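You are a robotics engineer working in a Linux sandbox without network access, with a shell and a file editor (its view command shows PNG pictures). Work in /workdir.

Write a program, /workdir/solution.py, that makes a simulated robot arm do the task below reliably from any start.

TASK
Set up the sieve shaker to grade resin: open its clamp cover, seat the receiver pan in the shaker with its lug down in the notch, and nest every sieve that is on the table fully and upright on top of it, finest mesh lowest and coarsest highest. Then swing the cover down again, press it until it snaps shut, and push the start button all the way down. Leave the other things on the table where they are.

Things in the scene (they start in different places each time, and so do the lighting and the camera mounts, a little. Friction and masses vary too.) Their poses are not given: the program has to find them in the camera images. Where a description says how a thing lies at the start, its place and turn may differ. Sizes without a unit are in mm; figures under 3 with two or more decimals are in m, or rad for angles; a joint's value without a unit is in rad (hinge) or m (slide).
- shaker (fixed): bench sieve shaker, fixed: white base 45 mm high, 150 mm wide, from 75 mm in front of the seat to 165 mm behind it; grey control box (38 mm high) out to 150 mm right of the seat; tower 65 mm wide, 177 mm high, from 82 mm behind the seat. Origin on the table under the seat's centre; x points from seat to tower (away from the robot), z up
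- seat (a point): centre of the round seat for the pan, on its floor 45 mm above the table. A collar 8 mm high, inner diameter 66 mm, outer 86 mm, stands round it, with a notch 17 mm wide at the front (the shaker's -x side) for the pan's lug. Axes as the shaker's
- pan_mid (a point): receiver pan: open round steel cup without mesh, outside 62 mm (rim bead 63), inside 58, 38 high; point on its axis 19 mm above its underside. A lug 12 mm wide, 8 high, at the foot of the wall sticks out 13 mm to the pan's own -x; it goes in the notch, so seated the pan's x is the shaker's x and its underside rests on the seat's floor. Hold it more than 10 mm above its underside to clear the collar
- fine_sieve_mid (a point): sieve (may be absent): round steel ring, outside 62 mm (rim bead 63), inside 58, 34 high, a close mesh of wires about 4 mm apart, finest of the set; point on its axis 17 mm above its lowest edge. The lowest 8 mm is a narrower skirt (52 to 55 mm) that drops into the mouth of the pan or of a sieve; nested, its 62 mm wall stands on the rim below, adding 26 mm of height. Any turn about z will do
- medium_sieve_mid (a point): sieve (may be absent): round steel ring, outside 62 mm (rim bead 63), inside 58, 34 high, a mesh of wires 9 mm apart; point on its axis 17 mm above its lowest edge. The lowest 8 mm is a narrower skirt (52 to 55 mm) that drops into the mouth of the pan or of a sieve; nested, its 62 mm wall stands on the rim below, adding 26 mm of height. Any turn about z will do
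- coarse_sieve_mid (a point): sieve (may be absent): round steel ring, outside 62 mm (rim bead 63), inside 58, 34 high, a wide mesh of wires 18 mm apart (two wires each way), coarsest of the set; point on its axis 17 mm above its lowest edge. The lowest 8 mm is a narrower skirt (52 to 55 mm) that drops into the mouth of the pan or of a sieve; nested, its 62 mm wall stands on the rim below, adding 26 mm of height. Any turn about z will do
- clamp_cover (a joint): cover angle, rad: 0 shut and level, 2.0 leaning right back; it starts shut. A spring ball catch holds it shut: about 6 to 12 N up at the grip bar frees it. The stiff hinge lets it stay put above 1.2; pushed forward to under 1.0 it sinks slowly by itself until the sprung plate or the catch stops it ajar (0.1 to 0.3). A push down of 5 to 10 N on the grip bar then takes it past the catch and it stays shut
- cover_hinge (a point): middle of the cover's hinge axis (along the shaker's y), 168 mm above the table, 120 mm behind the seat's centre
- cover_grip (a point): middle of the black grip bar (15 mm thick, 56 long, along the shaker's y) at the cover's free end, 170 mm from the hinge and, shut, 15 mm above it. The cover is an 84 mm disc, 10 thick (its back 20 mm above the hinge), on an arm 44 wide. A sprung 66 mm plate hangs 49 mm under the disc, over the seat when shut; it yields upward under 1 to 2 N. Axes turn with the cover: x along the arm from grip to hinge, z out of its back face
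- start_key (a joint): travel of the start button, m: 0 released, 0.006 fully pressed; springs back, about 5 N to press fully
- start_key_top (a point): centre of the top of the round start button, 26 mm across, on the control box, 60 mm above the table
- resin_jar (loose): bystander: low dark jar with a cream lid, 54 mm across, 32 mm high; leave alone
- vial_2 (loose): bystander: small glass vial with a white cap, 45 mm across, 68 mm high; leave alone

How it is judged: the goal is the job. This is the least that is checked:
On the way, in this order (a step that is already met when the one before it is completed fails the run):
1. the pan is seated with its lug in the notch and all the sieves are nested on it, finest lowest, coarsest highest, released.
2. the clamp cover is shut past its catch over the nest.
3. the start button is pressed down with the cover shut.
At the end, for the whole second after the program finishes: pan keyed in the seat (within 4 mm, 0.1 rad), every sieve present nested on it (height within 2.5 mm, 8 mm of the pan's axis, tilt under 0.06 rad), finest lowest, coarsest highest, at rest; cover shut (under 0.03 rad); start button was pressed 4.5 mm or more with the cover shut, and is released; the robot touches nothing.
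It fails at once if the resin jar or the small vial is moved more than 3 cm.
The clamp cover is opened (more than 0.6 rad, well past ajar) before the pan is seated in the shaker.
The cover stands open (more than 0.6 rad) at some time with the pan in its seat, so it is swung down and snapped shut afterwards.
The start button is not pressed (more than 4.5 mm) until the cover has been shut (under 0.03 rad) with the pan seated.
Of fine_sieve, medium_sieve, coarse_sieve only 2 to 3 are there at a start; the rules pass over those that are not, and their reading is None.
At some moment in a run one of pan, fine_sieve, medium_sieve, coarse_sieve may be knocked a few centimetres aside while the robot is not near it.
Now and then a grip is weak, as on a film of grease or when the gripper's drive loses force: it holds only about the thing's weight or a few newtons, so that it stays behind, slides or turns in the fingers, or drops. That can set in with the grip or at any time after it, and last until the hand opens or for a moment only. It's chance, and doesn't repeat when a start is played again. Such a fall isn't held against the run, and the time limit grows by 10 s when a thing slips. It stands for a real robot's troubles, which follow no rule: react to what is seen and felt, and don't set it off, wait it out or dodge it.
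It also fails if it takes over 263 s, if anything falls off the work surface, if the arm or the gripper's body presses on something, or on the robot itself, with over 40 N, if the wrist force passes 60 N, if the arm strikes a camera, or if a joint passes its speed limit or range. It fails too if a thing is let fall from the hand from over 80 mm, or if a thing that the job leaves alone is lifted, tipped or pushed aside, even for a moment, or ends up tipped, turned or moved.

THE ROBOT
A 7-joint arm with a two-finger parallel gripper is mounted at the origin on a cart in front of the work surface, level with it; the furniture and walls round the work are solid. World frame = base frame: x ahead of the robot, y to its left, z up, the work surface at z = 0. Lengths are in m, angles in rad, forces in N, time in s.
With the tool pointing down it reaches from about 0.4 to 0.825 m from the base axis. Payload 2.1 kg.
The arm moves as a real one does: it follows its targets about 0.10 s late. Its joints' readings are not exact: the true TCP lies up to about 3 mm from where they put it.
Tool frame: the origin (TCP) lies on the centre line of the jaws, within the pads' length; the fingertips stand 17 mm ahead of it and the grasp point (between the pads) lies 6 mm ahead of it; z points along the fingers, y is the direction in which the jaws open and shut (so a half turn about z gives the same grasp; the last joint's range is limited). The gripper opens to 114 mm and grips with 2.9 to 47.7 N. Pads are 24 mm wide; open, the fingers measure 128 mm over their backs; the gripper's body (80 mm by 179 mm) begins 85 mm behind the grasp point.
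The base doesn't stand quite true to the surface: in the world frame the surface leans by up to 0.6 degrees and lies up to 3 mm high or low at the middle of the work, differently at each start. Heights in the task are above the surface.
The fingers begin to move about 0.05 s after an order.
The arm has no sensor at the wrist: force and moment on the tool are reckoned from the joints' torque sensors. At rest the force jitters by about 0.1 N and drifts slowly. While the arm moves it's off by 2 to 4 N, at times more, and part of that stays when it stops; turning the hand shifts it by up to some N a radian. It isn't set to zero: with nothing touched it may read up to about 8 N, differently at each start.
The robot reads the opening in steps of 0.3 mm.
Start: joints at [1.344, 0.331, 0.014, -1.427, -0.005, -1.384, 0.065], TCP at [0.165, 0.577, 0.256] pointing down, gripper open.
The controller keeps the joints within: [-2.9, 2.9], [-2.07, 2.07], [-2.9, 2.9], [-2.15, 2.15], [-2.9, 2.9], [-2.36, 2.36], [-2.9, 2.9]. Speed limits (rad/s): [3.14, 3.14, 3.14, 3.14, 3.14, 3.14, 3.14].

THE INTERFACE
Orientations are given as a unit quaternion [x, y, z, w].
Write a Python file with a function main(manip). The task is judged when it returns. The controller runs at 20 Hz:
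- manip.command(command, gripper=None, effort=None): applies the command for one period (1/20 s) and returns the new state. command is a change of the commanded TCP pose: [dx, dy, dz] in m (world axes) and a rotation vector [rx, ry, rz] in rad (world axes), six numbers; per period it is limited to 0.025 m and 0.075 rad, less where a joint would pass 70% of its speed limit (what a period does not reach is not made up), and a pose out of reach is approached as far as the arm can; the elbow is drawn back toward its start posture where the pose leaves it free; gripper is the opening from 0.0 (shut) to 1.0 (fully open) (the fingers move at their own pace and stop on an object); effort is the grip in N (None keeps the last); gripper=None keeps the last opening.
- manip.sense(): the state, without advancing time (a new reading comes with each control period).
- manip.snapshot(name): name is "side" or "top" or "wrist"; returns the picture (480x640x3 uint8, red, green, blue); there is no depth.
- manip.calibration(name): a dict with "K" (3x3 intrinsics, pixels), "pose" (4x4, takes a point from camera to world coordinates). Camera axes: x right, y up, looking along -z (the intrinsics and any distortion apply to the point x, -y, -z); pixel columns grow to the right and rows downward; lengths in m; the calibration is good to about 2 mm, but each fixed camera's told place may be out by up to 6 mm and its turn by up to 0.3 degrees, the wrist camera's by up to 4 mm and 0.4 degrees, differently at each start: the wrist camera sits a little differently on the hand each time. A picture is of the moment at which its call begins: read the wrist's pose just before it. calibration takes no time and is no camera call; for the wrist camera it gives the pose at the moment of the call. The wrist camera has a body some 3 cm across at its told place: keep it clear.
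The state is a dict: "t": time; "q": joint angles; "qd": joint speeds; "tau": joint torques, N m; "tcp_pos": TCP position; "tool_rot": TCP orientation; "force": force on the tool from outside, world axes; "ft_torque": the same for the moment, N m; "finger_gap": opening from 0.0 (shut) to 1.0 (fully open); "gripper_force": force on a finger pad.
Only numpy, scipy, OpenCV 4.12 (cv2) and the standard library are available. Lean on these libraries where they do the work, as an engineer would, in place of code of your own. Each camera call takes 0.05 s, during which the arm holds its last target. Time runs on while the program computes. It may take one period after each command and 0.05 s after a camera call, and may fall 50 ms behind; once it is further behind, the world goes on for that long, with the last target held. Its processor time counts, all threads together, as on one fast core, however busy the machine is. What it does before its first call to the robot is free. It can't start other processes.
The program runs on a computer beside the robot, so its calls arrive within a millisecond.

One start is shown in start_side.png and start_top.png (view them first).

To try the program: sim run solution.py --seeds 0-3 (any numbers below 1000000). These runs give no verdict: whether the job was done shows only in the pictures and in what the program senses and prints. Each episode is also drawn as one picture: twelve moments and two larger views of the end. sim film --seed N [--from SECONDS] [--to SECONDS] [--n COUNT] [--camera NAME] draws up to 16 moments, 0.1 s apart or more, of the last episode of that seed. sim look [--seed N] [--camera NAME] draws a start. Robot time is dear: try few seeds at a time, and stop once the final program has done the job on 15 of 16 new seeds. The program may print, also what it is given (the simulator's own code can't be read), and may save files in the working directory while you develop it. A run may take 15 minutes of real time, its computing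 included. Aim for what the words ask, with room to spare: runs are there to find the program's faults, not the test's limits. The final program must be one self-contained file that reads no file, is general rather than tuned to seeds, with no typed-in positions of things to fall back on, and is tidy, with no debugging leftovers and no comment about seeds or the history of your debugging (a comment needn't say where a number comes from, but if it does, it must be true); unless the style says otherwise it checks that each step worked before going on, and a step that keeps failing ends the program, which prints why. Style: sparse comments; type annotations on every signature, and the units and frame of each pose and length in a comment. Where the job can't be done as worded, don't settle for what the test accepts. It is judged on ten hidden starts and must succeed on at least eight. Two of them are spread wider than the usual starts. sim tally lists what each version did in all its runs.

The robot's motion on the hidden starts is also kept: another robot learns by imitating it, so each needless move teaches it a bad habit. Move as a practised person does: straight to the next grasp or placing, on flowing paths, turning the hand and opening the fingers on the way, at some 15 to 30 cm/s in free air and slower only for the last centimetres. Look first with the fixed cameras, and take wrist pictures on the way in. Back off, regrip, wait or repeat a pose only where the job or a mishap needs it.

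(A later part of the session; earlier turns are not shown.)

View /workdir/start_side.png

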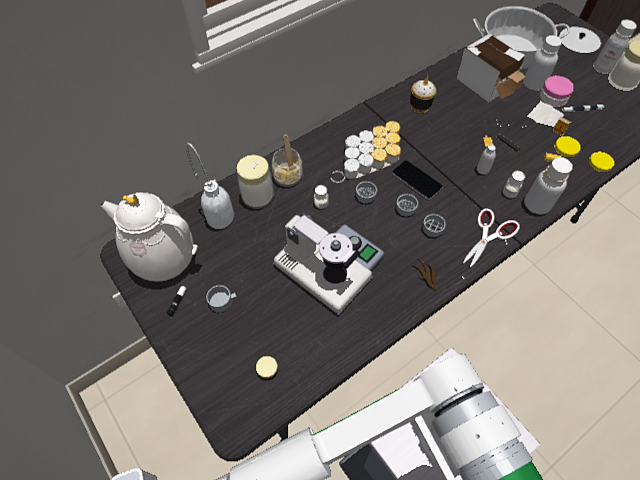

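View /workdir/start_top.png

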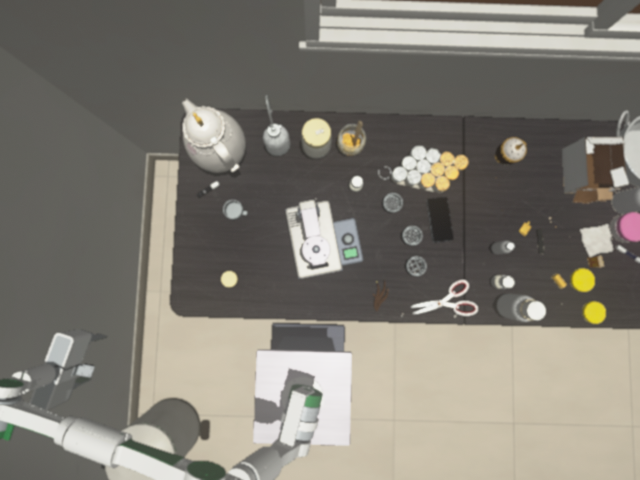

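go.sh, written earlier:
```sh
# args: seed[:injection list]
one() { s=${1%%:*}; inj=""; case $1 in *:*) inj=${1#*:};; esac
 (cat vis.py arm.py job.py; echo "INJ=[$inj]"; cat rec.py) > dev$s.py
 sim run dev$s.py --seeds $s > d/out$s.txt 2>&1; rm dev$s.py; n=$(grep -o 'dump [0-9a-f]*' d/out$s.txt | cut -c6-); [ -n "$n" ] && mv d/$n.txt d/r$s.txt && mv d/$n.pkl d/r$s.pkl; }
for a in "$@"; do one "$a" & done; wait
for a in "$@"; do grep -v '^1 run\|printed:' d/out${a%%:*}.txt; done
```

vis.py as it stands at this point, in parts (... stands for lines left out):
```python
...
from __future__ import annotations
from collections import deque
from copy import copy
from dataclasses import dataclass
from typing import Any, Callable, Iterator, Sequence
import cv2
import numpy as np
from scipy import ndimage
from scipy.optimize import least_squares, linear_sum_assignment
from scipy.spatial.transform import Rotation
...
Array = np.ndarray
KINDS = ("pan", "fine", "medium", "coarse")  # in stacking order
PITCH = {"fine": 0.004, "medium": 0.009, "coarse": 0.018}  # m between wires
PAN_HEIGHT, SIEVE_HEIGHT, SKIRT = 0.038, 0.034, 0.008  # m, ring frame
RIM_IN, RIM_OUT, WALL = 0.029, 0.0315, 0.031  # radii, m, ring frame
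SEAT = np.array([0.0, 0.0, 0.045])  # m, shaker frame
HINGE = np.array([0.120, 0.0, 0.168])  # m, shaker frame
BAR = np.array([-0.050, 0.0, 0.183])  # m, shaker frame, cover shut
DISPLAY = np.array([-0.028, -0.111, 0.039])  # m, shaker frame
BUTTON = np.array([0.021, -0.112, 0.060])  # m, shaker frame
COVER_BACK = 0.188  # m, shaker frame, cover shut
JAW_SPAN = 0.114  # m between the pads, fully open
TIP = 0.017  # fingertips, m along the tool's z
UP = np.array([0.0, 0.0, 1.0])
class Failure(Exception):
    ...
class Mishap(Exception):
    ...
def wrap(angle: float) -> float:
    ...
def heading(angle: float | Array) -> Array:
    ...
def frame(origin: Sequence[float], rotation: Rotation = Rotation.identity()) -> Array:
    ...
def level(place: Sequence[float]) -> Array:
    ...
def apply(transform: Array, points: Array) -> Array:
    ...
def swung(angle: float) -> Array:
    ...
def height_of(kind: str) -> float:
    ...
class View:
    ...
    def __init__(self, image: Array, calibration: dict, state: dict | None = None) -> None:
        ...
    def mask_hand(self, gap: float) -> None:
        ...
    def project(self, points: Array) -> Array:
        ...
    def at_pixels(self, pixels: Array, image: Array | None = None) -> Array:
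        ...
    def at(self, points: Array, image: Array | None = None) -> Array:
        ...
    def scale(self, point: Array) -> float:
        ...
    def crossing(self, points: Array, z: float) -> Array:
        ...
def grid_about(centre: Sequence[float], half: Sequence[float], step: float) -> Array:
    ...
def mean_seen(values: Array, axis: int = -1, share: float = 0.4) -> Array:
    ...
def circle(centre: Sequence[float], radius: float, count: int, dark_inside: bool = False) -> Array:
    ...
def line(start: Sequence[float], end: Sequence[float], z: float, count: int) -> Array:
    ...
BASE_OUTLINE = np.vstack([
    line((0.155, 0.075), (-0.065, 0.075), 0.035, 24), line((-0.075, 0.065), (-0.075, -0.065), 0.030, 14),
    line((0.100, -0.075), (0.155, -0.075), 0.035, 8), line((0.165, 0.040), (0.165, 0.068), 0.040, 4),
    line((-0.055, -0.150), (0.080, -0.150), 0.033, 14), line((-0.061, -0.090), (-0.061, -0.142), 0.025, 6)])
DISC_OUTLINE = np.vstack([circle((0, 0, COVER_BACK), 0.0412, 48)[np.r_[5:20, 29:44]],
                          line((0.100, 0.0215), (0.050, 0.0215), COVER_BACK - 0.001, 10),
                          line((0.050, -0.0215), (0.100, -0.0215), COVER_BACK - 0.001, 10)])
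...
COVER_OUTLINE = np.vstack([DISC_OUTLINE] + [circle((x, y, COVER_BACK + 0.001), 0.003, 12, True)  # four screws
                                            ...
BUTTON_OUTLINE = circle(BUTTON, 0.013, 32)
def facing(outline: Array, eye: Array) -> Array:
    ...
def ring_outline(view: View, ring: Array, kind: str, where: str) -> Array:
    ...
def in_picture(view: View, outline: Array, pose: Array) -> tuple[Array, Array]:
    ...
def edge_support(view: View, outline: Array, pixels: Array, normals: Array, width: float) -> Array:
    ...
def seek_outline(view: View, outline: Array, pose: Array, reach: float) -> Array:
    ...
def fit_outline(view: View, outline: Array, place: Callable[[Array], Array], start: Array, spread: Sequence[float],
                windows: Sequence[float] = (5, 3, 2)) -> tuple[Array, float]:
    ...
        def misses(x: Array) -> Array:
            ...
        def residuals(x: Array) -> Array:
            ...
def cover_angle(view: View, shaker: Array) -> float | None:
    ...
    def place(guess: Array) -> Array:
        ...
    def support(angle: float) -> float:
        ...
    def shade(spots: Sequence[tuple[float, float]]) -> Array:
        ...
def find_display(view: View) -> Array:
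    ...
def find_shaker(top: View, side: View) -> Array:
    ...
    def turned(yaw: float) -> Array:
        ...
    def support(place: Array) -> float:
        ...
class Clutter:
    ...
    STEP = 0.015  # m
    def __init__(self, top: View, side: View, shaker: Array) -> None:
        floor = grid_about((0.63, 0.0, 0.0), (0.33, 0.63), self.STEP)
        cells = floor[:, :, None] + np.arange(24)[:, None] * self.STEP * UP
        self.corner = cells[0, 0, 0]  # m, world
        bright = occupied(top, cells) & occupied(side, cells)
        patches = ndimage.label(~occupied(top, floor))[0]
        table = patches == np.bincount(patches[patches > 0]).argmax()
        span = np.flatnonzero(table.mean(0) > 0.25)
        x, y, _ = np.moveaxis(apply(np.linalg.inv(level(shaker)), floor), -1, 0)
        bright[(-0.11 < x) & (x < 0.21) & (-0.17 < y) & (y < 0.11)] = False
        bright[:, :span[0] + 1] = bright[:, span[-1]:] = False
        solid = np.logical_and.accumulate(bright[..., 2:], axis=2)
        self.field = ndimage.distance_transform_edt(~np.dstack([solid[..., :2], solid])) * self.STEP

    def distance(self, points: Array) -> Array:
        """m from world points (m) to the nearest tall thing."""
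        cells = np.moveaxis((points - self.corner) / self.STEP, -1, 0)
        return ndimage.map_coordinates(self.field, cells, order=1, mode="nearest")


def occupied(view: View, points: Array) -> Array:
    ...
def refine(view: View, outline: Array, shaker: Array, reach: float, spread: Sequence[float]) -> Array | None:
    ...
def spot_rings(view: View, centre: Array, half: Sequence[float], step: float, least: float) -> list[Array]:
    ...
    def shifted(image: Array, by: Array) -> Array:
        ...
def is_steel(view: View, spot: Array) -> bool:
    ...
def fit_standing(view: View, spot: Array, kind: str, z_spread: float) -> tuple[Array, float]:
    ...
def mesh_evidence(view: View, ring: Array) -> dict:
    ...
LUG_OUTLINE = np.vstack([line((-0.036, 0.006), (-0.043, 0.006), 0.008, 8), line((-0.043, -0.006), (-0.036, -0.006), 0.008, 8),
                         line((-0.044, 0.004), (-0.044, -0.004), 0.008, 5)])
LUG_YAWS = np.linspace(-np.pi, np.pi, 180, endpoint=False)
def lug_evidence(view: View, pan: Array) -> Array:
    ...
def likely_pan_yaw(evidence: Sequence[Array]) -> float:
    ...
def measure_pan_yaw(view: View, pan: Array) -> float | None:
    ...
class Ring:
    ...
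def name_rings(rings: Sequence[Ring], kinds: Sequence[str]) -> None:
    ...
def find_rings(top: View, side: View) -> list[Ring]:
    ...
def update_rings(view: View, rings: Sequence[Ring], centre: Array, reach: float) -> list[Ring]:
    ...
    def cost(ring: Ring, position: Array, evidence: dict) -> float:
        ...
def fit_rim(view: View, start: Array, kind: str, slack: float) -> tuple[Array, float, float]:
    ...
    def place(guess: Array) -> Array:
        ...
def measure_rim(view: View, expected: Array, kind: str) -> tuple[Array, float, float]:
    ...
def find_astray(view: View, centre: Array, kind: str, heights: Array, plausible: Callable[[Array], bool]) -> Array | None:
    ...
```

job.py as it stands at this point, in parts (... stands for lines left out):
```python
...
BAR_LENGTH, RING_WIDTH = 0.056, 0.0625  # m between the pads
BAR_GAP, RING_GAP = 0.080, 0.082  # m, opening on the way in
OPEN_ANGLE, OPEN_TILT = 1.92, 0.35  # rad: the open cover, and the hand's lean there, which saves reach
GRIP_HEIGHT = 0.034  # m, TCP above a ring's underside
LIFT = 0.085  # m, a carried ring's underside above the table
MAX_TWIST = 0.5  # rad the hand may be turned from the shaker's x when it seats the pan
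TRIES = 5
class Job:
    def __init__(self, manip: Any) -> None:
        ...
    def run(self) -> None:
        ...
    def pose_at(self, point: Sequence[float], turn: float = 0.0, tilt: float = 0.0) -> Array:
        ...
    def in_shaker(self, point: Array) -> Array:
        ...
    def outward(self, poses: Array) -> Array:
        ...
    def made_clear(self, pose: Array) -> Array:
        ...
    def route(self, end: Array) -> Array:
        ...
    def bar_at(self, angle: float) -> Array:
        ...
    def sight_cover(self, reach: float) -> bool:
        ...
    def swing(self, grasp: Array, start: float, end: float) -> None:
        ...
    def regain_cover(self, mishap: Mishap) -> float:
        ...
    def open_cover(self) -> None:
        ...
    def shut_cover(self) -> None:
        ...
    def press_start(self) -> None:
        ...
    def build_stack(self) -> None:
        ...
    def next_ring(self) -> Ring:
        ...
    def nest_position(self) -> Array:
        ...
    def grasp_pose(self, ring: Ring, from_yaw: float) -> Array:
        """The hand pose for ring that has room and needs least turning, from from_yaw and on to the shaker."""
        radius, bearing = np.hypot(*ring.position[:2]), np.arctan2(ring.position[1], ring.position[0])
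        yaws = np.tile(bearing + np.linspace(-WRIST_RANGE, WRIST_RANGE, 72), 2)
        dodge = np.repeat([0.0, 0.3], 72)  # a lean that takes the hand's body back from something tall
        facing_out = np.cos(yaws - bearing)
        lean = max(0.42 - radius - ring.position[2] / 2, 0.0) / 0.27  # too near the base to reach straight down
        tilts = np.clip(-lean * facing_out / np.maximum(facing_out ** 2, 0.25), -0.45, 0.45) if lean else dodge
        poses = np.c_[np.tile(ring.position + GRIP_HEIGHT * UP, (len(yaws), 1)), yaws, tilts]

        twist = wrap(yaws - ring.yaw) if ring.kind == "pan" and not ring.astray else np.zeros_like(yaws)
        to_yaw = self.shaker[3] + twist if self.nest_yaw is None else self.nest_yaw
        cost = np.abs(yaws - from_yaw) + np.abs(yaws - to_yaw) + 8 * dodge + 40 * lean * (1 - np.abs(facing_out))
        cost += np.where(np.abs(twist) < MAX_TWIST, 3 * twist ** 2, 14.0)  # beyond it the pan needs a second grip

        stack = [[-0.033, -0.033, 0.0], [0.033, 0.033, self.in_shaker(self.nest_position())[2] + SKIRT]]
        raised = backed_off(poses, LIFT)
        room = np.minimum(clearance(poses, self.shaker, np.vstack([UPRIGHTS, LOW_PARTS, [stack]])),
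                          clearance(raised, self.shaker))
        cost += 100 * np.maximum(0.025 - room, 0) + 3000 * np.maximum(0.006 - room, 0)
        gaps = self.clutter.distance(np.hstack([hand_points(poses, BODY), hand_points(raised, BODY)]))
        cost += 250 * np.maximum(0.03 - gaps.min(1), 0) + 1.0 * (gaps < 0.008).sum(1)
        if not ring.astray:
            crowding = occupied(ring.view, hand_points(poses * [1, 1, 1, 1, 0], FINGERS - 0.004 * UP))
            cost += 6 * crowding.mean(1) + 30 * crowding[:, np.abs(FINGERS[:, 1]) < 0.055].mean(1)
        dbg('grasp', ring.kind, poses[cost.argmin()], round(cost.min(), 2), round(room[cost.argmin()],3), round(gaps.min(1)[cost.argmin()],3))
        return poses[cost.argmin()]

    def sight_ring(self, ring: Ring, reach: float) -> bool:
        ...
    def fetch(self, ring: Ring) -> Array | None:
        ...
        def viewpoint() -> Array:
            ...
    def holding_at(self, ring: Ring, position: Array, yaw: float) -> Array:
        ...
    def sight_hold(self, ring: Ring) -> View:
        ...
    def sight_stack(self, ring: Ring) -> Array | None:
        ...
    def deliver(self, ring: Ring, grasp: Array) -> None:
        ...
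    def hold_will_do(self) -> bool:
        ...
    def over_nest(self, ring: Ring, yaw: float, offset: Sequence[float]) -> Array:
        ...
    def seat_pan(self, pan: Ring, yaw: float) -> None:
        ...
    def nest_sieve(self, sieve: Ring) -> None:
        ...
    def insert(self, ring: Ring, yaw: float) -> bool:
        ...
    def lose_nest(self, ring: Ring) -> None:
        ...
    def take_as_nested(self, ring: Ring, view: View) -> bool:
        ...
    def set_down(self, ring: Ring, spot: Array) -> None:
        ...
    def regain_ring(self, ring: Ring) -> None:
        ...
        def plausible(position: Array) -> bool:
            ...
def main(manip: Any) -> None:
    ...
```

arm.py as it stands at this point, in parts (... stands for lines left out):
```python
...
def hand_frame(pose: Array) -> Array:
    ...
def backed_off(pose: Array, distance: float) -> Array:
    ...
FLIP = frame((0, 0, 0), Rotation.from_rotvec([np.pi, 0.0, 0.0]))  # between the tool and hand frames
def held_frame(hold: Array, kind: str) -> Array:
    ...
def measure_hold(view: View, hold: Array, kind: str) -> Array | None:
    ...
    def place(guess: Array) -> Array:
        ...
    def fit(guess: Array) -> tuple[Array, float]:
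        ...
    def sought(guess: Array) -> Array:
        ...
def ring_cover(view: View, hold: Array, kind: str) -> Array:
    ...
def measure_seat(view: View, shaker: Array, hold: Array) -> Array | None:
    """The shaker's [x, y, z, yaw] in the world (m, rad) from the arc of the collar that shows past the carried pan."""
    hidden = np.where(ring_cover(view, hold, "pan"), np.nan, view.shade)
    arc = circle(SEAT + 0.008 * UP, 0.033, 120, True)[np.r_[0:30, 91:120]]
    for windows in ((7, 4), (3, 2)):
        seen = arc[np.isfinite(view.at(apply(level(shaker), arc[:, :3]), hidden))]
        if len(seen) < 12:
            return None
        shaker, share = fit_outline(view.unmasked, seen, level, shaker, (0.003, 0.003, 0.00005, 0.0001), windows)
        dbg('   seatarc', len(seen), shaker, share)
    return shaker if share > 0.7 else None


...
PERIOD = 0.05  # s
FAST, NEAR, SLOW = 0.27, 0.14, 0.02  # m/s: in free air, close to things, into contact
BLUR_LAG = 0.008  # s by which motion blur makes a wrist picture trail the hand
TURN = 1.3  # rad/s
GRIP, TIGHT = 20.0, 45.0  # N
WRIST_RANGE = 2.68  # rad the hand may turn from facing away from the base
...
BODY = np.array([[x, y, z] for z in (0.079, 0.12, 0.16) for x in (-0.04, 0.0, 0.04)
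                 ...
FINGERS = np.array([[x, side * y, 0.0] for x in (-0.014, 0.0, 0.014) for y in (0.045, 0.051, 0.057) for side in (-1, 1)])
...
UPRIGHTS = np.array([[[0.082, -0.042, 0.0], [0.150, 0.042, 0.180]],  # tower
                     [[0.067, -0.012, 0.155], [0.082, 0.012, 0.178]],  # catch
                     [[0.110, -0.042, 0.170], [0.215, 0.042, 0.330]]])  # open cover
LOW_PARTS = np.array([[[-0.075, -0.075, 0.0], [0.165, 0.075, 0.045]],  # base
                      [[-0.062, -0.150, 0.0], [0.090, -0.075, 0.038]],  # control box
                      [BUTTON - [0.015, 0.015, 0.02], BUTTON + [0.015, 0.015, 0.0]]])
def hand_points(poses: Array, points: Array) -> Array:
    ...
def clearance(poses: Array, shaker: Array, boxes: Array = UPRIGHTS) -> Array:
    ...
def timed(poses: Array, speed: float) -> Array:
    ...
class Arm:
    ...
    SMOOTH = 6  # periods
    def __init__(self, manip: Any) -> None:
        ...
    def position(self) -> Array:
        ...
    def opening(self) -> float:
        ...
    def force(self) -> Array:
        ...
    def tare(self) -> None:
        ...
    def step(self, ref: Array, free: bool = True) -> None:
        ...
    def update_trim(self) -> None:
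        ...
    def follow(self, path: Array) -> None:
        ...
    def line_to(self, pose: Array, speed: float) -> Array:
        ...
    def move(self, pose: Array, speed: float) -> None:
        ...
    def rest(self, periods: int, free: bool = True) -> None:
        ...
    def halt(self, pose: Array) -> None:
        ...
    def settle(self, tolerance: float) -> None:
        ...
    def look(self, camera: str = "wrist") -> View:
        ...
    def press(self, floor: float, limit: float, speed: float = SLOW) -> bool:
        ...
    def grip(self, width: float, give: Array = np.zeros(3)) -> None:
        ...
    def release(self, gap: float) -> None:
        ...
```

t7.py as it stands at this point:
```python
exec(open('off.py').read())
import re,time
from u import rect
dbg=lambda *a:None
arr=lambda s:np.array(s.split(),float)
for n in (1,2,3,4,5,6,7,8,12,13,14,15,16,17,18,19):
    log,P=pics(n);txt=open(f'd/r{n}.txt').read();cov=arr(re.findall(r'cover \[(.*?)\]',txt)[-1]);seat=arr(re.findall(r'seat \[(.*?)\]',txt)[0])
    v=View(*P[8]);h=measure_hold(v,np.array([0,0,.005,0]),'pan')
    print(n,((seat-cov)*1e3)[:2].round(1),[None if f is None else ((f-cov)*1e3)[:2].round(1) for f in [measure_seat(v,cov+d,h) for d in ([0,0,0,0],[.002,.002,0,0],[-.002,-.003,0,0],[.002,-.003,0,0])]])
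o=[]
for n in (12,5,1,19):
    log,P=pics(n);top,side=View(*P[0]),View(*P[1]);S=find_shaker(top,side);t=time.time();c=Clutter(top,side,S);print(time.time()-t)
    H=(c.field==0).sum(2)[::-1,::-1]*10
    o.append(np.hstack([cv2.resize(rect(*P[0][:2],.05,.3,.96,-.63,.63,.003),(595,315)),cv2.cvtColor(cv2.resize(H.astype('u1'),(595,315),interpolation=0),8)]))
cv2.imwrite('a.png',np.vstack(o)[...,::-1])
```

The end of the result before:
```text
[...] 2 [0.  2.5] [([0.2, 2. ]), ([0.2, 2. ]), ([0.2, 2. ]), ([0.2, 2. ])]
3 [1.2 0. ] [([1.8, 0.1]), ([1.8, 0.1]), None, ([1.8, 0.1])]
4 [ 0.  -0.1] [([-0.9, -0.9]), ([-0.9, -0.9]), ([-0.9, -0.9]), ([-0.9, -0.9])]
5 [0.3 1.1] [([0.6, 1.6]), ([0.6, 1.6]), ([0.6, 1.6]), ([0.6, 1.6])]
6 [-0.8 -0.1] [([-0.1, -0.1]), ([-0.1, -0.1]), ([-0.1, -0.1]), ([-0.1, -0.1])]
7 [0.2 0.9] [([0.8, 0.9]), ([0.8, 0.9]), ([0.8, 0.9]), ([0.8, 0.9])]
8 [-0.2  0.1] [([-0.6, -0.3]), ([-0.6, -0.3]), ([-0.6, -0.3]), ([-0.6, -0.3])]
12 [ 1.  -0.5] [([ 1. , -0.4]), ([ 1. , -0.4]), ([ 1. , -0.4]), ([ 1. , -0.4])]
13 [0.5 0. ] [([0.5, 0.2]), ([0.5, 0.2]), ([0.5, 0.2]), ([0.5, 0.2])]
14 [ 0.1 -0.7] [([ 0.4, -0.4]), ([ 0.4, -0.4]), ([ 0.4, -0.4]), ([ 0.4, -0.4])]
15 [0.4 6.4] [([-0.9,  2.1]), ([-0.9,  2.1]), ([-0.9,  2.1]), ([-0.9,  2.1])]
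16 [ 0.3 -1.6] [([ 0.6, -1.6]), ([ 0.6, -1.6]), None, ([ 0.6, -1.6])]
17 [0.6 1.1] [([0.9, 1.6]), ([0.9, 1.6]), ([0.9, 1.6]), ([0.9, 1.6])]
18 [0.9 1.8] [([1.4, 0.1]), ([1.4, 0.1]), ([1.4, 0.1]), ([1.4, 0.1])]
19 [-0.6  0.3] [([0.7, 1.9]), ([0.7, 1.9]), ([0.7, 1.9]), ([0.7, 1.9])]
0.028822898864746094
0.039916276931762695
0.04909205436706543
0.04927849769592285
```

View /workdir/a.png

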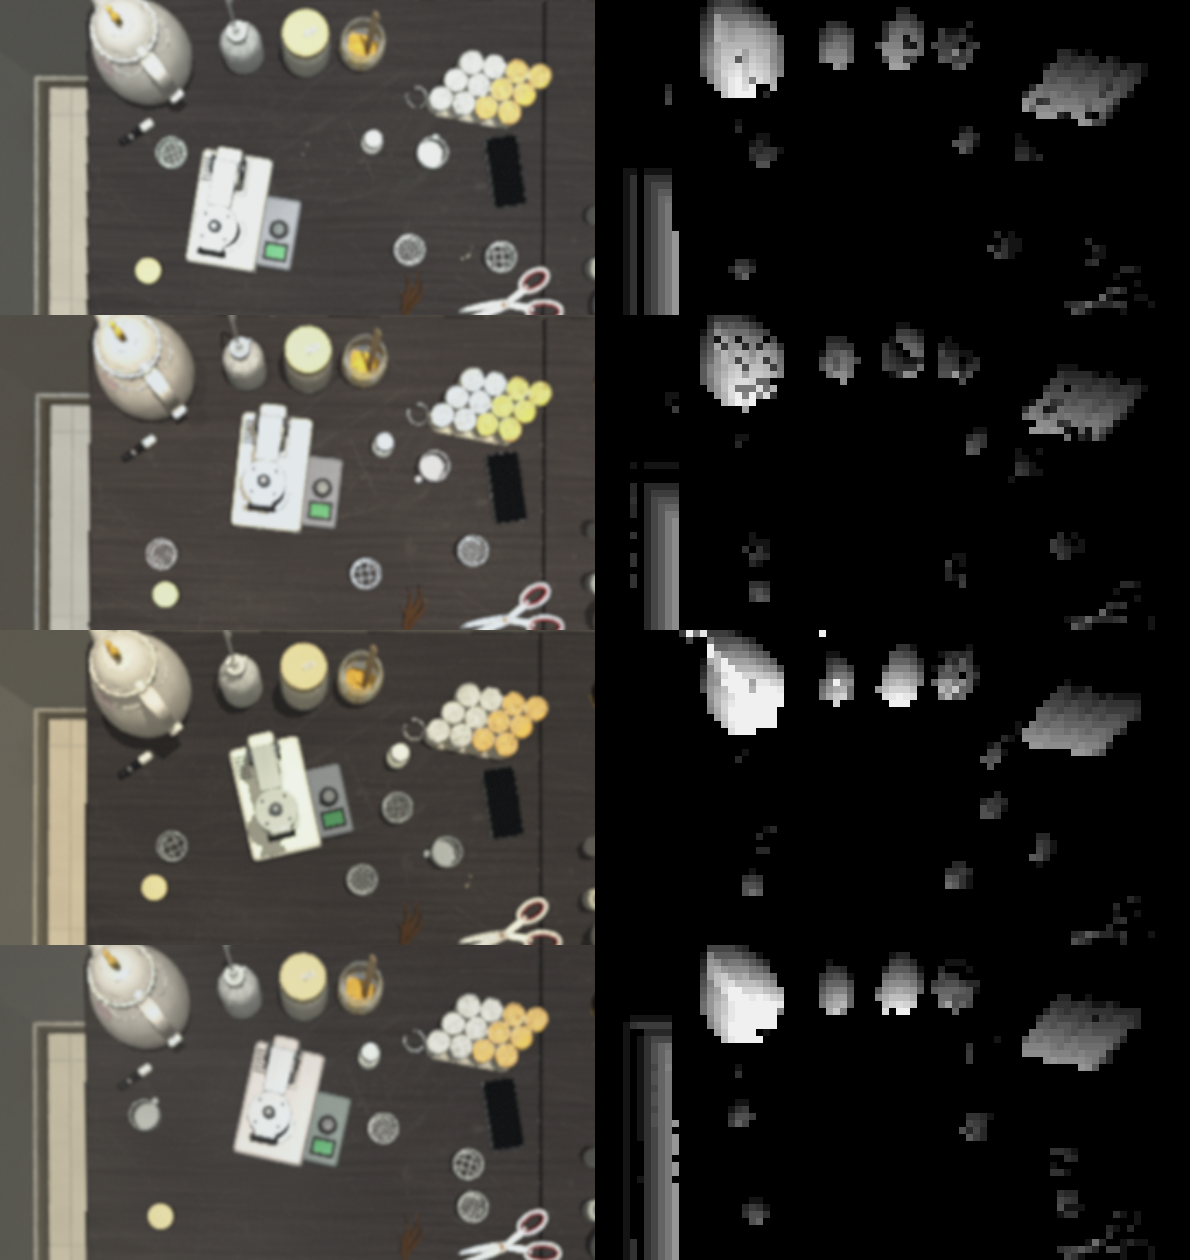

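```bash
cd /workdir; python3 - <<'E'
def rep(a,b):
    global s
    assert s.count(a)==1,(s.count(a),a)
    s=s.replace(a,b)
def cut(a,b,new=''):
    global s
    i=s.index(a);j=s.index(b,i);s=s[:i]+new+s[j:]
s=open('vis.py').read()
cut("        patches = nd","        x, y, _ =","        strips = ndimage.label(occupied(top, floor)[:26].mean(0) < 0.85)[0]  # the bright floor ends the table\n        bright[:, strips != strips[len(strips) // 2]] = False\n")
rep("        bright[:, :span[0] + 1] = bright[:, span[-1]:] = False\n","")
cut("        solid = np.logical","    def distance",'''        heights = np.logical_and.accumulate(bright[..., 2:], axis=2).sum(2, keepdims=True) + 2
        solid = (np.arange(24) < heights) & (heights * self.STEP > 0.16)
        solid[-1, 0, 0] = True  # the transform needs one solid cell
        self.field = ndimage.distance_transform_edt(~solid) * self.STEP

''')
open('vis.py','w').write(s)
s=open('job.py').read()
rep('''        cost += np.where(np.abs(twist) < MAX_TWIST, 3 * twist ** 2, 14.0)  # beyond it the pan needs a second grip
''','''        at_home = np.linalg.norm((ring.position - ring.home)[:2]) < 0.025
        cost += np.where(np.abs(twist) < MAX_TWIST, 3 * twist ** 2, 1000.0 if at_home else 14.0)  # or regrip it there
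''')
open('job.py','w').write(s)
s=open('arm.py').read()
rep("for windows in ((7, 4), (3, 2)):","for windows in ((9, 6), (4, 3, 2)):")
open('arm.py','w').write(s)
E
sed -i 's/for n in (1,2,3,4,5,6,7,8,12,13,14,15,16,17,18,19):/for n in (3,16):/' t7.py; python3 t7.py; sh go.sh 12 15 18 19;  for s in 12 15 18 19; do echo == $s; grep  'cover\|placed\| rim \|shut\|pressed\|seatarc\| ca \|LOST\|grasp\|button' d/r$s.txt | cut -c1-150; done
```

View /workdir/a.png

```text
3 [1.2 0. ] [array([1.8, 0.1]), array([1.8, 0.1]), None, array([1.8, 0.1])]
16 [ 0.3 -1.6] [array([ 0.6, -1.5]), array([ 0.6, -1.5]), None, array([ 0.6, -1.6])]
0.02449321746826172
0.030632734298706055
0.022456884384155273
0.020823001861572266
seed 12: ran (67.43 s, 0.68 s of it while the program computed)
  peaks (forces smoothed over 0.04 s; joint_speed as a share of its limit): {'wrist_N': 24.45, 'joint_speed': 0.47}
    Fine: it does not sit right
    Fine: it does not sit right
    Fine: it does not sit right
    Fine: it does not nest
    dump 0f3767 t 66.05
seed 12 drawn, picture: /workdir/pics/film_40_12.png
seed 15: ran (84.63 s, 0.63 s of it while the program computed)
  peaks (forces smoothed over 0.04 s; joint_speed as a share of its limit): {'wrist_N': 22.82, 'joint_speed': 0.35}
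    Pan: it does not sit right
    Pan: it does not go into the seat
    Pan: it does not sit right
    Pan: it does not go into the seat
    Pan: it does not sit right
    dump 53c711 t 83.2417
seed 15 drawn, picture: /workdir/pics/film_42_15.png
seed 18: ran (81.18 s, 0.68 s of it while the program computed)
  peaks (forces smoothed over 0.04 s; joint_speed as a share of its limit): {'wrist_N': 15.86, 'joint_speed': 0.44}
    Pan: it does not sit right
    Pan: it does not sit right
    Pan: it does not go into the seat
    Pan: it does not sit right
    Pan: it does not sit right
    Pan: it does not go into the seat
    Pan: it does not sit right
    Pan: it does not sit right
    Pan: it does not go into the seat
    Pan: it does not sit right
    Pan: it does not go into the seat
    Pan: it does not go into the seat
    Stopped: the pan is still not in the shaker after 5 tries
    dump fe8907 t 79.75
seed 18 drawn, picture: /workdir/pics/film_41_18.png
seed 19: ran (48.07 s, 0.37 s of it while the program computed)
  peaks (forces smoothed over 0.04 s; joint_speed as a share of its limit): {'wrist_N': 22.09, 'joint_speed': 0.4}
    dump c5b981 t 46.6833
seed 19 drawn, picture: /workdir/pics/film_43_19.png
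== 12
2.35 cover [ 0.4764  0.1552  0.0031 -0.155 ]
2.75 cover [ 0.4763  0.1535  0.0033 -0.1541]
3.70 cover [ 0.4769  0.1526  0.0033 -0.153 ]
6.25 grasp pan [ 0.6471 -0.2887  0.034  -3.0996  0.    ] 6.42 0.213 0.031
8.65 grasp pan [ 0.6462 -0.2892  0.0414 -3.1008  0.    ] 3.56 0.216 0.032
14.25    seatarc 50 [ 0.4781  0.1524  0.0032 -0.153 ] 0.98
14.25    seatarc 52 [ 0.4781  0.1524  0.0032 -0.153 ] 0.9423076923076923
16.00 placed [0.9638 0.0746 0.1828] [-3.1696  1.9798  8.8711]
16.20    rim [0.8981 0.5061 0.3871] 0.005 0.98
16.45 grasp fine [0.6439 0.2731 0.034  0.9673 0.    ] 1.61 0.027 0.039
17.40 grasp fine [ 0.7127  0.2802  0.0383 -0.2672  0.3   ] 7.69 0.031 0.016
21.35    rim [ 0.688   1.296  -0.4636] 0.005 0.64
23.35 placed [ 0.8151 -0.2492 -0.305 ] [-2.2134 -0.9999  6.1034]
23.55    rim [ 1.1449  0.0114 -0.1002] 0.005 0.79
25.05    rim [-0.0238  0.2111 -4.1678] 0.048 0.7
27.00 placed [1.4147 0.3882 3.6645] [-4.8708  1.8052  8.1867]
27.20    rim [1.0184 0.4518 4.041 ] 0.009 0.78
28.75    rim [-0.1399  0.0949  2.9309] 0.015 0.6
30.85 placed [1.1114 0.7662 1.0087] [-1.2058  1.6332  6.2709]
31.05    rim [1.175  0.8032 1.0781] 0.008 0.8
31.55 grasp fine [0.6439 0.2731 0.034  0.9673 0.    ] 1.61 0.027 0.039
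35.40    rim [0. 0. 0.] 0.0 0.0
35.45 grasp fine [0.6465 0.2752 0.0382 0.8931 0.    ] 0.81 0.025 0.039
35.65 grasp fine [0.6463 0.2753 0.0382 0.8933 0.    ] 0.73 0.025 0.039
38.60    rim [ 1.5402  0.6183 -0.3891] 0.007 0.97
40.20 placed [-0.0734 -0.123   0.7331] [-1.0192 -0.4517  6.2433]
40.40    rim [ 0.0498 -0.123   1.1161] 0.0 0.98
40.60 grasp medium [ 0.4393 -0.2414  0.034   0.1392  0.    ] 0.05 0.164 0.208
42.05 grasp medium [ 0.4425 -0.2411  0.0382  0.1428  0.    ] 0.02 0.165 0.205
45.55    rim [-0.1568 -1.4259 -0.5391] 0.002 1.0
47.60 placed [-0.1829 -0.0415 -0.2896] [ 0.2748 -0.1137  9.1238]
47.80    rim [-0.1906 -0.1095 -0.0362] 0.006 0.98
48.00 grasp coarse [ 0.4252 -0.4361  0.034   0.1456  0.    ] 0.03 0.349 0.188
50.20 grasp coarse [ 0.4285 -0.4379  0.0392  0.1474  0.    ] 0.02 0.352 0.185
54.55    rim [-0.169  -1.4371 -0.2527] 0.004 0.98
56.75 placed [ 0.2546 -0.0207 -0.1977] [-1.0171  1.6136  6.5383]
56.95    rim [ 0.2688 -0.0251 -0.1102] 0.001 0.98
61.60 shut [-0.0036  0.0013  0.001 ] [-8.9201 -2.9048 20.1283]
61.80    ca [-0.0008 -0.0003  0.0001] 0.989010989010989
63.65 button [-0.874  -0.3171 -0.065   0.0001]
65.30 pressed True 0.0080051997726409 [-2.3529  0.9691 14.3925]
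== 15
2.51 cover [ 0.5725  0.0888  0.0065 -0.1606]
2.86 cover [ 0.5737  0.0878  0.003  -0.1552]
3.86 cover [ 0.5737  0.0885  0.0019 -0.1447]
6.41 grasp pan [ 0.4746 -0.1604  0.034  -0.2127  0.    ] 0.38 0.06 0.196
8.36 grasp pan [ 0.4794 -0.1582  0.0349 -0.2055  0.    ] 0.22 0.056 0.194
12.21    seatarc 56 [ 0.5735  0.0894  0.0019 -0.1447] 0.9285714285714286
12.21    seatarc 54 [ 0.5735  0.0895  0.0019 -0.1447] 0.9814814814814815
13.41 placed [ 1.5091 -0.1696  5.4105] [-3.2147  1.0225  7.5645]
13.91    seatarc 52 [ 0.5735  0.0894  0.0019 -0.1447] 0.9615384615384616
13.91    seatarc 52 [ 0.5735  0.0895  0.0019 -0.1447] 0.9807692307692307
15.26 placed [-0.4802 -0.5158  2.3326] [-3.4848  0.2054 11.0226]
15.46    rim [-1.3004 -0.6501  3.0385] 0.079 0.94
16.36    seatarc 52 [ 0.5737  0.0895  0.0019 -0.1447] 1.0
16.36    seatarc 52 [ 0.5737  0.0894  0.0019 -0.1447] 1.0
17.61 placed [2.4865 0.1287 5.6418] [-1.0909  1.5731  8.7996]
18.26    seatarc 56 [ 0.5735  0.0895  0.0019 -0.1447] 0.9285714285714286
18.26    seatarc 55 [ 0.5736  0.0893  0.0019 -0.1447] 0.9818181818181818
19.36 placed [ 0.9932 -0.5038  5.3788] [0.1768 1.4574 6.2036]
20.06    seatarc 58 [ 0.5741  0.0893  0.0019 -0.1447] 0.9137931034482759
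20.06    seatarc 58 [ 0.5741  0.0893  0.0019 -0.1447] 0.9482758620689655
21.31 placed [ 1.8523 -0.0772  4.839 ] [2.4552 0.2035 6.6293]
21.51 grasp fine [ 0.4746 -0.1604  0.034  -0.1372  0.    ] 0.04 0.06 0.199
25.36    rim [ 0.  0. -0.] 0.0 0.0
25.36 grasp pan [ 0.4738 -0.1607  0.0333 -0.1382  0.    ] 0.25 0.061 0.2
25.61 grasp pan [ 0.4736 -0.1607  0.0341 -0.1383  0.    ] 0.25 0.061 0.2
29.46    seatarc 54 [ 0.5736  0.0895  0.0019 -0.1447] 0.9444444444444444
29.46    seatarc 54 [ 0.5736  0.0894  0.0019 -0.1447] 0.9629629629629629
30.66 placed [1.64   0.0207 5.6123] [-3.1781 -1.1751  7.1032]
31.11    seatarc 54 [ 0.5736  0.0895  0.0019 -0.1447] 0.9629629629629629
31.11    seatarc 54 [ 0.5736  0.0895  0.0019 -0.1447] 0.9629629629629629
32.46 placed [-0.2565 -0.2452  3.3795] [-0.8482  0.369  10.4107]
32.66    rim [-0.6537 -0.5023  3.5619] 0.091 0.94
33.56    seatarc 52 [ 0.5737  0.0894  0.0019 -0.1447] 0.9807692307692307
33.56    seatarc 52 [ 0.5737  0.0894  0.0019 -0.1447] 1.0
33.56 grasp fine [ 0.4746 -0.1604  0.034  -0.1372  0.    ] 0.05 0.06 0.199
37.46    rim [0. 0. 0.] 0.0 0.0
37.46 grasp pan [ 0.4748 -0.1604  0.0331 -0.1371  0.    ] 0.14 0.06 0.199
37.66 grasp pan [ 0.4746 -0.1604  0.0336 -0.1371  0.    ] 0.14 0.06 0.199
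41.51    seatarc 54 [ 0.5735  0.0895  0.0018 -0.1447] 0.9629629629629629
41.51    seatarc 54 [ 0.5735  0.0894  0.0018 -0.1447] 0.9629629629629629
42.76 placed [1.4097 0.1537 4.2653] [-1.2269  0.8474  9.2324]
43.31    seatarc 54 [ 0.5734  0.0894  0.0018 -0.1447] 0.9444444444444444
43.31    seatarc 53 [ 0.5734  0.0895  0.0018 -0.1447] 0.9811320754716981
44.71 placed [1.5415 0.2729 4.5721] [-1.5481 -1.3628  6.2697]
45.31    seatarc 54 [ 0.5736  0.0895  0.0018 -0.1447] 0.9074074074074074
45.31    seatarc 55 [ 0.5736  0.0895  0.0018 -0.1447] 0.9272727272727272
46.86 placed [ 1.1079 -0.2241  3.6722] [-4.5876  0.1595  9.4272]
47.06    rim [-1.0025 -0.3186  3.3012] 0.082 0.99
48.06    seatarc 46 [ 0.5731  0.0896  0.0018 -0.1447] 0.9782608695652174
48.06    seatarc 45 [ 0.5731  0.0895  0.0018 -0.1447] 1.0
49.16 placed [2.2707 0.2382 5.8296] [2.278  1.5102 8.3395]
49.91    seatarc 55 [ 0.574   0.0894  0.0018 -0.1447] 0.9636363636363636
49.91    seatarc 56 [ 0.574   0.0893  0.0018 -0.1447] 0.9642857142857143
51.26 placed [-0.5348 -0.7694 -0.3098] [2.2642 0.7547 6.1217]
51.46    rim [-0.4191 -1.0872  0.8041] 0.009 0.97
51.71 grasp fine [ 0.5409  0.2868  0.034  -0.1541  0.    ] 0.03 0.065 0.083
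52.54 grasp fine [ 0.5409  0.2868  0.034  -0.1541  0.    ] 0.01 0.065 0.083
55.19    rim [-0.538  -0.6752 -8.6503] 0.011 0.87
57.39 placed [-0.0417 -0.1671 -0.9543] [-2.2648  1.422   8.6945]
57.59    rim [ 0.4593 -0.3423 -0.3988] 0.011 0.96
57.79 grasp medium [ 0.4479 -0.3557  0.034  -0.1805  0.    ] 0.03 0.231 0.167
59.49 grasp medium [ 0.4479 -0.3557  0.034  -0.1805  0.    ] 0.01 0.231 0.167
59.89 grasp medium [ 0.4479 -0.3557  0.034  -0.1805  0.    ] 0.01 0.231 0.167
60.29 grasp medium [ 0.515  -0.392   0.032  -0.0089  0.    ] 0.33 0.251 0.097
64.29    rim [-0.3674 -1.0354 -0.8317] 0.01 0.94
66.04 placed [ 0.0156 -0.1396 -0.5145] [0.1534 2.8144 7.782 ]
66.24    rim [ 0.1662 -0.3316 -0.1608] 0.014 0.98
66.44 grasp coarse [ 0.5593 -0.3443  0.034  -0.1367  0.    ] 0.06 0.204 0.063
67.99 grasp coarse [ 0.5593 -0.3443  0.034  -0.1367  0.    ] 0.03 0.204 0.063
68.34 grasp coarse [ 0.5593 -0.3443  0.034  -0.1367  0.    ] 0.03 0.204 0.063
72.14    rim [-0.4379 -0.8292 -1.3658] 0.019 0.94
73.84 placed [-0.0792 -0.2231 -0.3094] [-0.0049  1.4973  6.7468]
74.04    rim [ 0.0702 -0.3991  0.2196] 0.013 0.98
78.64 shut [-0.0013 -0.0027  0.0007] [-7.8597 -1.9634 20.0659]
78.84    ca [ 0.0003 -0.0002 -0.0001] 0.9550561797752809
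78.89 LOST [ 0.0017 -0.006   0.0019 -0.0039 -0.002  -0.0118]
80.69 button [ 4.1505 -3.3035 -0.0542  0.    ]
82.44 pressed True 0.009491510292520294 [ 0.102   1.9099 13.5218]
== 18
2.40 cover [ 0.5426  0.1253  0.0088 -0.2098]
2.75 cover [ 0.5433  0.1248  0.008  -0.2085]
3.75 cover [ 0.5434  0.1241  0.0068 -0.2026]
6.30 grasp pan [ 0.4792 -0.2334  0.034  -2.2274  0.    ] 4.32 0.154 0.156
8.15 grasp pan [ 0.4787 -0.2332  0.0402 -2.3029  0.    ] 2.45 0.152 0.156
13.00    seatarc 53 [ 0.5449  0.1241  0.0067 -0.2026] 0.9245283018867925
13.00    seatarc 55 [ 0.5449  0.124   0.0067 -0.2026] 0.9090909090909091
14.35 placed [1.1373 0.7967 3.6917] [-1.3968 -1.7887  9.5367]
14.55    rim [-1.5276 -0.2218  2.2303] 0.098 0.95
15.45    seatarc 45 [ 0.5451  0.1241  0.0067 -0.2026] 0.9777777777777777
15.45    seatarc 45 [ 0.5451  0.124   0.0067 -0.2026] 0.9555555555555556
16.90 placed [0.4634 0.3611 3.2763] [-1.1395 -1.8163  6.3843]
17.10    rim [-1.5783 -1.4357  2.2455] 0.108 0.97
17.95    seatarc 54 [ 0.5453  0.1239  0.0067 -0.2026] 0.9629629629629629
17.95    seatarc 55 [ 0.5453  0.1239  0.0067 -0.2026] 0.9454545454545454
17.95 grasp fine [ 0.4792 -0.2334  0.034  -0.1891  0.    ] 0.12 0.14 0.163
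21.75 grasp pan [ 0.4807 -0.2331  0.0382 -2.3011  0.    ] 4.49 0.151 0.155
23.40 grasp pan [ 0.4828 -0.2295  0.0396 -0.4814  0.    ] 2.02 0.134 0.161
28.90    seatarc 56 [ 0.5446  0.1246  0.0067 -0.2026] 0.8928571428571429
28.90    seatarc 56 [ 0.5446  0.1246  0.0067 -0.2026] 0.9107142857142857
30.15 placed [1.3349 0.6442 3.9138] [-0.1722 -0.3306  7.5179]
30.35    rim [-1.4242 -0.159   2.3585] 0.095 0.95
31.20    seatarc 54 [ 0.5447  0.1246  0.0067 -0.2026] 0.9444444444444444
31.20    seatarc 54 [ 0.5447  0.1246  0.0067 -0.2026] 0.9629629629629629
32.65 placed [-0.5693  0.7264  2.1312] [0.4922 0.704  7.4924]
32.85    rim [-1.7266 -1.251   2.2289] 0.104 0.93
33.75    seatarc 55 [ 0.5448  0.1246  0.0067 -0.2026] 0.9818181818181818
33.80    seatarc 55 [ 0.5448  0.1246  0.0067 -0.2026] 1.0
33.80 grasp fine [ 0.4792 -0.2334  0.034  -0.3401  0.    ] 0.19 0.137 0.161
37.60 grasp pan [ 0.481  -0.2329  0.0384 -0.3377  0.    ] 0.15 0.139 0.16
37.95 grasp pan [ 0.4814 -0.2331  0.0386 -0.3377  0.    ] 0.14 0.139 0.159
38.30 grasp pan [ 0.4817 -0.2332  0.0388 -0.3376  0.    ] 0.06 0.139 0.159
42.65    seatarc 56 [ 0.5446  0.1245  0.0067 -0.2026] 0.875
42.65    seatarc 55 [ 0.5446  0.1246  0.0066 -0.2026] 0.9272727272727272
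43.90 placed [1.2949 0.5447 3.917 ] [-0.5376 -0.1529  8.0408]
44.10    rim [-1.2721  0.3786  2.4689] 0.095 0.99
44.95    seatarc 49 [ 0.5447  0.1245  0.0066 -0.2026] 0.9795918367346939
44.95    seatarc 49 [ 0.5447  0.1246  0.0066 -0.2026] 1.0
46.30 placed [0.9555 0.6272 3.8174] [-0.2512  1.1456  7.6091]
46.50    rim [-1.4356 -0.1903  2.6094] 0.096 0.93
47.35    seatarc 55 [ 0.5449  0.1245  0.0066 -0.2026] 0.9636363636363636
47.35    seatarc 56 [ 0.5449  0.1246  0.0066 -0.2026] 0.9464285714285714
47.35 grasp fine [ 0.4792 -0.2334  0.034  -0.3401  0.    ] 0.19 0.137 0.161
51.20 grasp pan [ 0.4808 -0.2332  0.0383 -0.3384  0.    ] 0.06 0.139 0.16
51.50 grasp pan [ 0.4812 -0.2333  0.0385 -0.3383  0.    ] 0.06 0.139 0.16
55.75    seatarc 56 [ 0.5446  0.1245  0.0066 -0.2026] 0.8928571428571429
55.75    seatarc 55 [ 0.5446  0.1246  0.0066 -0.2026] 0.9090909090909091
57.00 placed [1.2959 0.5825 3.9395] [-1.0008 -0.5428  8.4592]
57.20    rim [-1.3221  0.4058  2.4407] 0.093 0.95
58.05    seatarc 50 [ 0.5447  0.1244  0.0066 -0.2026] 0.98
58.05    seatarc 51 [ 0.5447  0.1245  0.0066 -0.2026] 0.9607843137254902
58.05 grasp fine [ 0.4792 -0.2334  0.034  -0.2646  0.    ] 0.07 0.139 0.162
62.10 grasp pan [ 0.4803 -0.2339  0.0381 -0.2645  0.    ] 0.02 0.142 0.16
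62.40 grasp pan [ 0.4807 -0.2341  0.039  -0.2645  0.    ] 0.02 0.142 0.16
66.65    seatarc 57 [ 0.5447  0.1243  0.0066 -0.2026] 0.8947368421052632
66.65    seatarc 57 [ 0.5447  0.1243  0.0066 -0.2026] 0.8947368421052632
67.90 placed [1.5938 0.5544 4.3218] [-0.1112  0.0179  9.4025]
68.40    seatarc 54 [ 0.5448  0.1242  0.0066 -0.2026] 0.9444444444444444
68.40    seatarc 54 [ 0.5448  0.1243  0.0066 -0.2026] 0.9629629629629629
69.70 placed [1.0865 0.3816 4.3633] [-0.7985  0.0572  7.0528]
70.25    seatarc 53 [ 0.5447  0.1243  0.0065 -0.2026] 0.9811320754716981
70.25    seatarc 53 [ 0.5448  0.1244  0.0065 -0.2026] 0.9622641509433962
71.55 placed [ 2.141  -0.2512  6.5169] [-1.841  -1.1985  7.0703]
72.20    seatarc 51 [ 0.5449  0.1242  0.0065 -0.2026] 0.9607843137254902
72.20    seatarc 51 [ 0.5449  0.1241  0.0065 -0.2026] 0.9607843137254902
73.70 placed [2.0396 0.7171 6.5209] [-0.656   0.2657  6.0712]
74.40    seatarc 57 [ 0.5446  0.1245  0.0065 -0.2026] 0.8947368421052632
74.40    seatarc 56 [ 0.5447  0.1246  0.0065 -0.2026] 0.9107142857142857
75.65 placed [0.8537 0.1079 6.1252] [ 0.4045 -0.7773  6.5131]
75.85 grasp fine [ 0.4792 -0.2334  0.034  -0.2646  0.    ] 0.13 0.14 0.162
== 19
2.63 cover [ 0.5837  0.0458  0.0056 -0.235 ]
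2.98 cover [ 0.5843  0.046   0.0026 -0.2148]
3.98 cover [ 0.5838  0.0464  0.002  -0.2151]
6.53 grasp pan [0.6112 0.3276 0.034  2.4925 0.    ] 5.72 0.126 0.069
8.93 grasp pan [0.6045 0.322  0.0385 2.5655 0.    ] 3.08 0.123 0.08
14.28    seatarc 55 [ 0.5852  0.0468  0.0019 -0.2151] 0.8909090909090909
14.28    seatarc 54 [ 0.5853  0.0469  0.0019 -0.2151] 0.9814814814814815
15.78 placed [-0.226  -0.4119 -0.6405] [-0.2312 -0.6966  7.6367]
15.98    rim [ 0.0614 -0.8985 -0.0673] 0.013 0.99
16.23 grasp fine [ 0.5825 -0.1858  0.034  -0.3466  0.    ] 0.03 0.026 0.094
17.03 grasp fine [ 0.5825 -0.1858  0.034  -0.3466  0.    ] 0.01 0.026 0.094
17.38 grasp fine [ 0.5825 -0.1858  0.034  -0.3466  0.    ] 0.01 0.026 0.094
20.28    rim [ 0.3982 -1.1215  1.773 ] 0.021 0.96
21.98 placed [-0.1362 -0.1813 -0.3938] [2.9347 0.4235 7.4006]
22.18    rim [-0.3021 -0.2365 -0.2043] 0.008 1.0
22.38 grasp medium [ 0.413  -0.3764  0.034  -0.2483  0.    ] 0.28 0.223 0.03
24.03 grasp medium [ 0.413  -0.3764  0.034  -0.2483  0.    ] 0.17 0.223 0.03
27.73    rim [-0.0763 -1.0416 -0.9361] 0.004 0.9
29.68 placed [-0.0136 -0.2345 -0.282 ] [0.8136 2.5387 7.4558]
29.88    rim [-0.2611 -0.3929 -0.1419] 0.01 1.0
30.03 grasp coarse [ 0.4729 -0.384   0.0333 -0.3422  0.    ] 0.04 0.213 0.078
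31.63 grasp coarse [ 0.4729 -0.384   0.0333 -0.3422  0.    ] 0.02 0.213 0.078
35.38    rim [ 0.1424 -1.4087 -0.6873] 0.005 0.92
37.38 placed [ 0.7981 -0.2078 -0.1165] [-0.3336  0.3118  6.9284]
37.58    rim [ 0.9064 -0.2433  0.0791] 0.008 0.98
42.18 shut [ 0.0005 -0.0014 -0.0005] [-7.9683  1.343  18.4604]
42.38    ca [-0.0048 -0.0005  0.0001] 0.898876404494382
44.28 button [ 2.6598 -2.1253 -0.0617  0.    ]
45.93 pressed True 0.007052446691928019 [-2.6017 -0.3732 13.9132]
```

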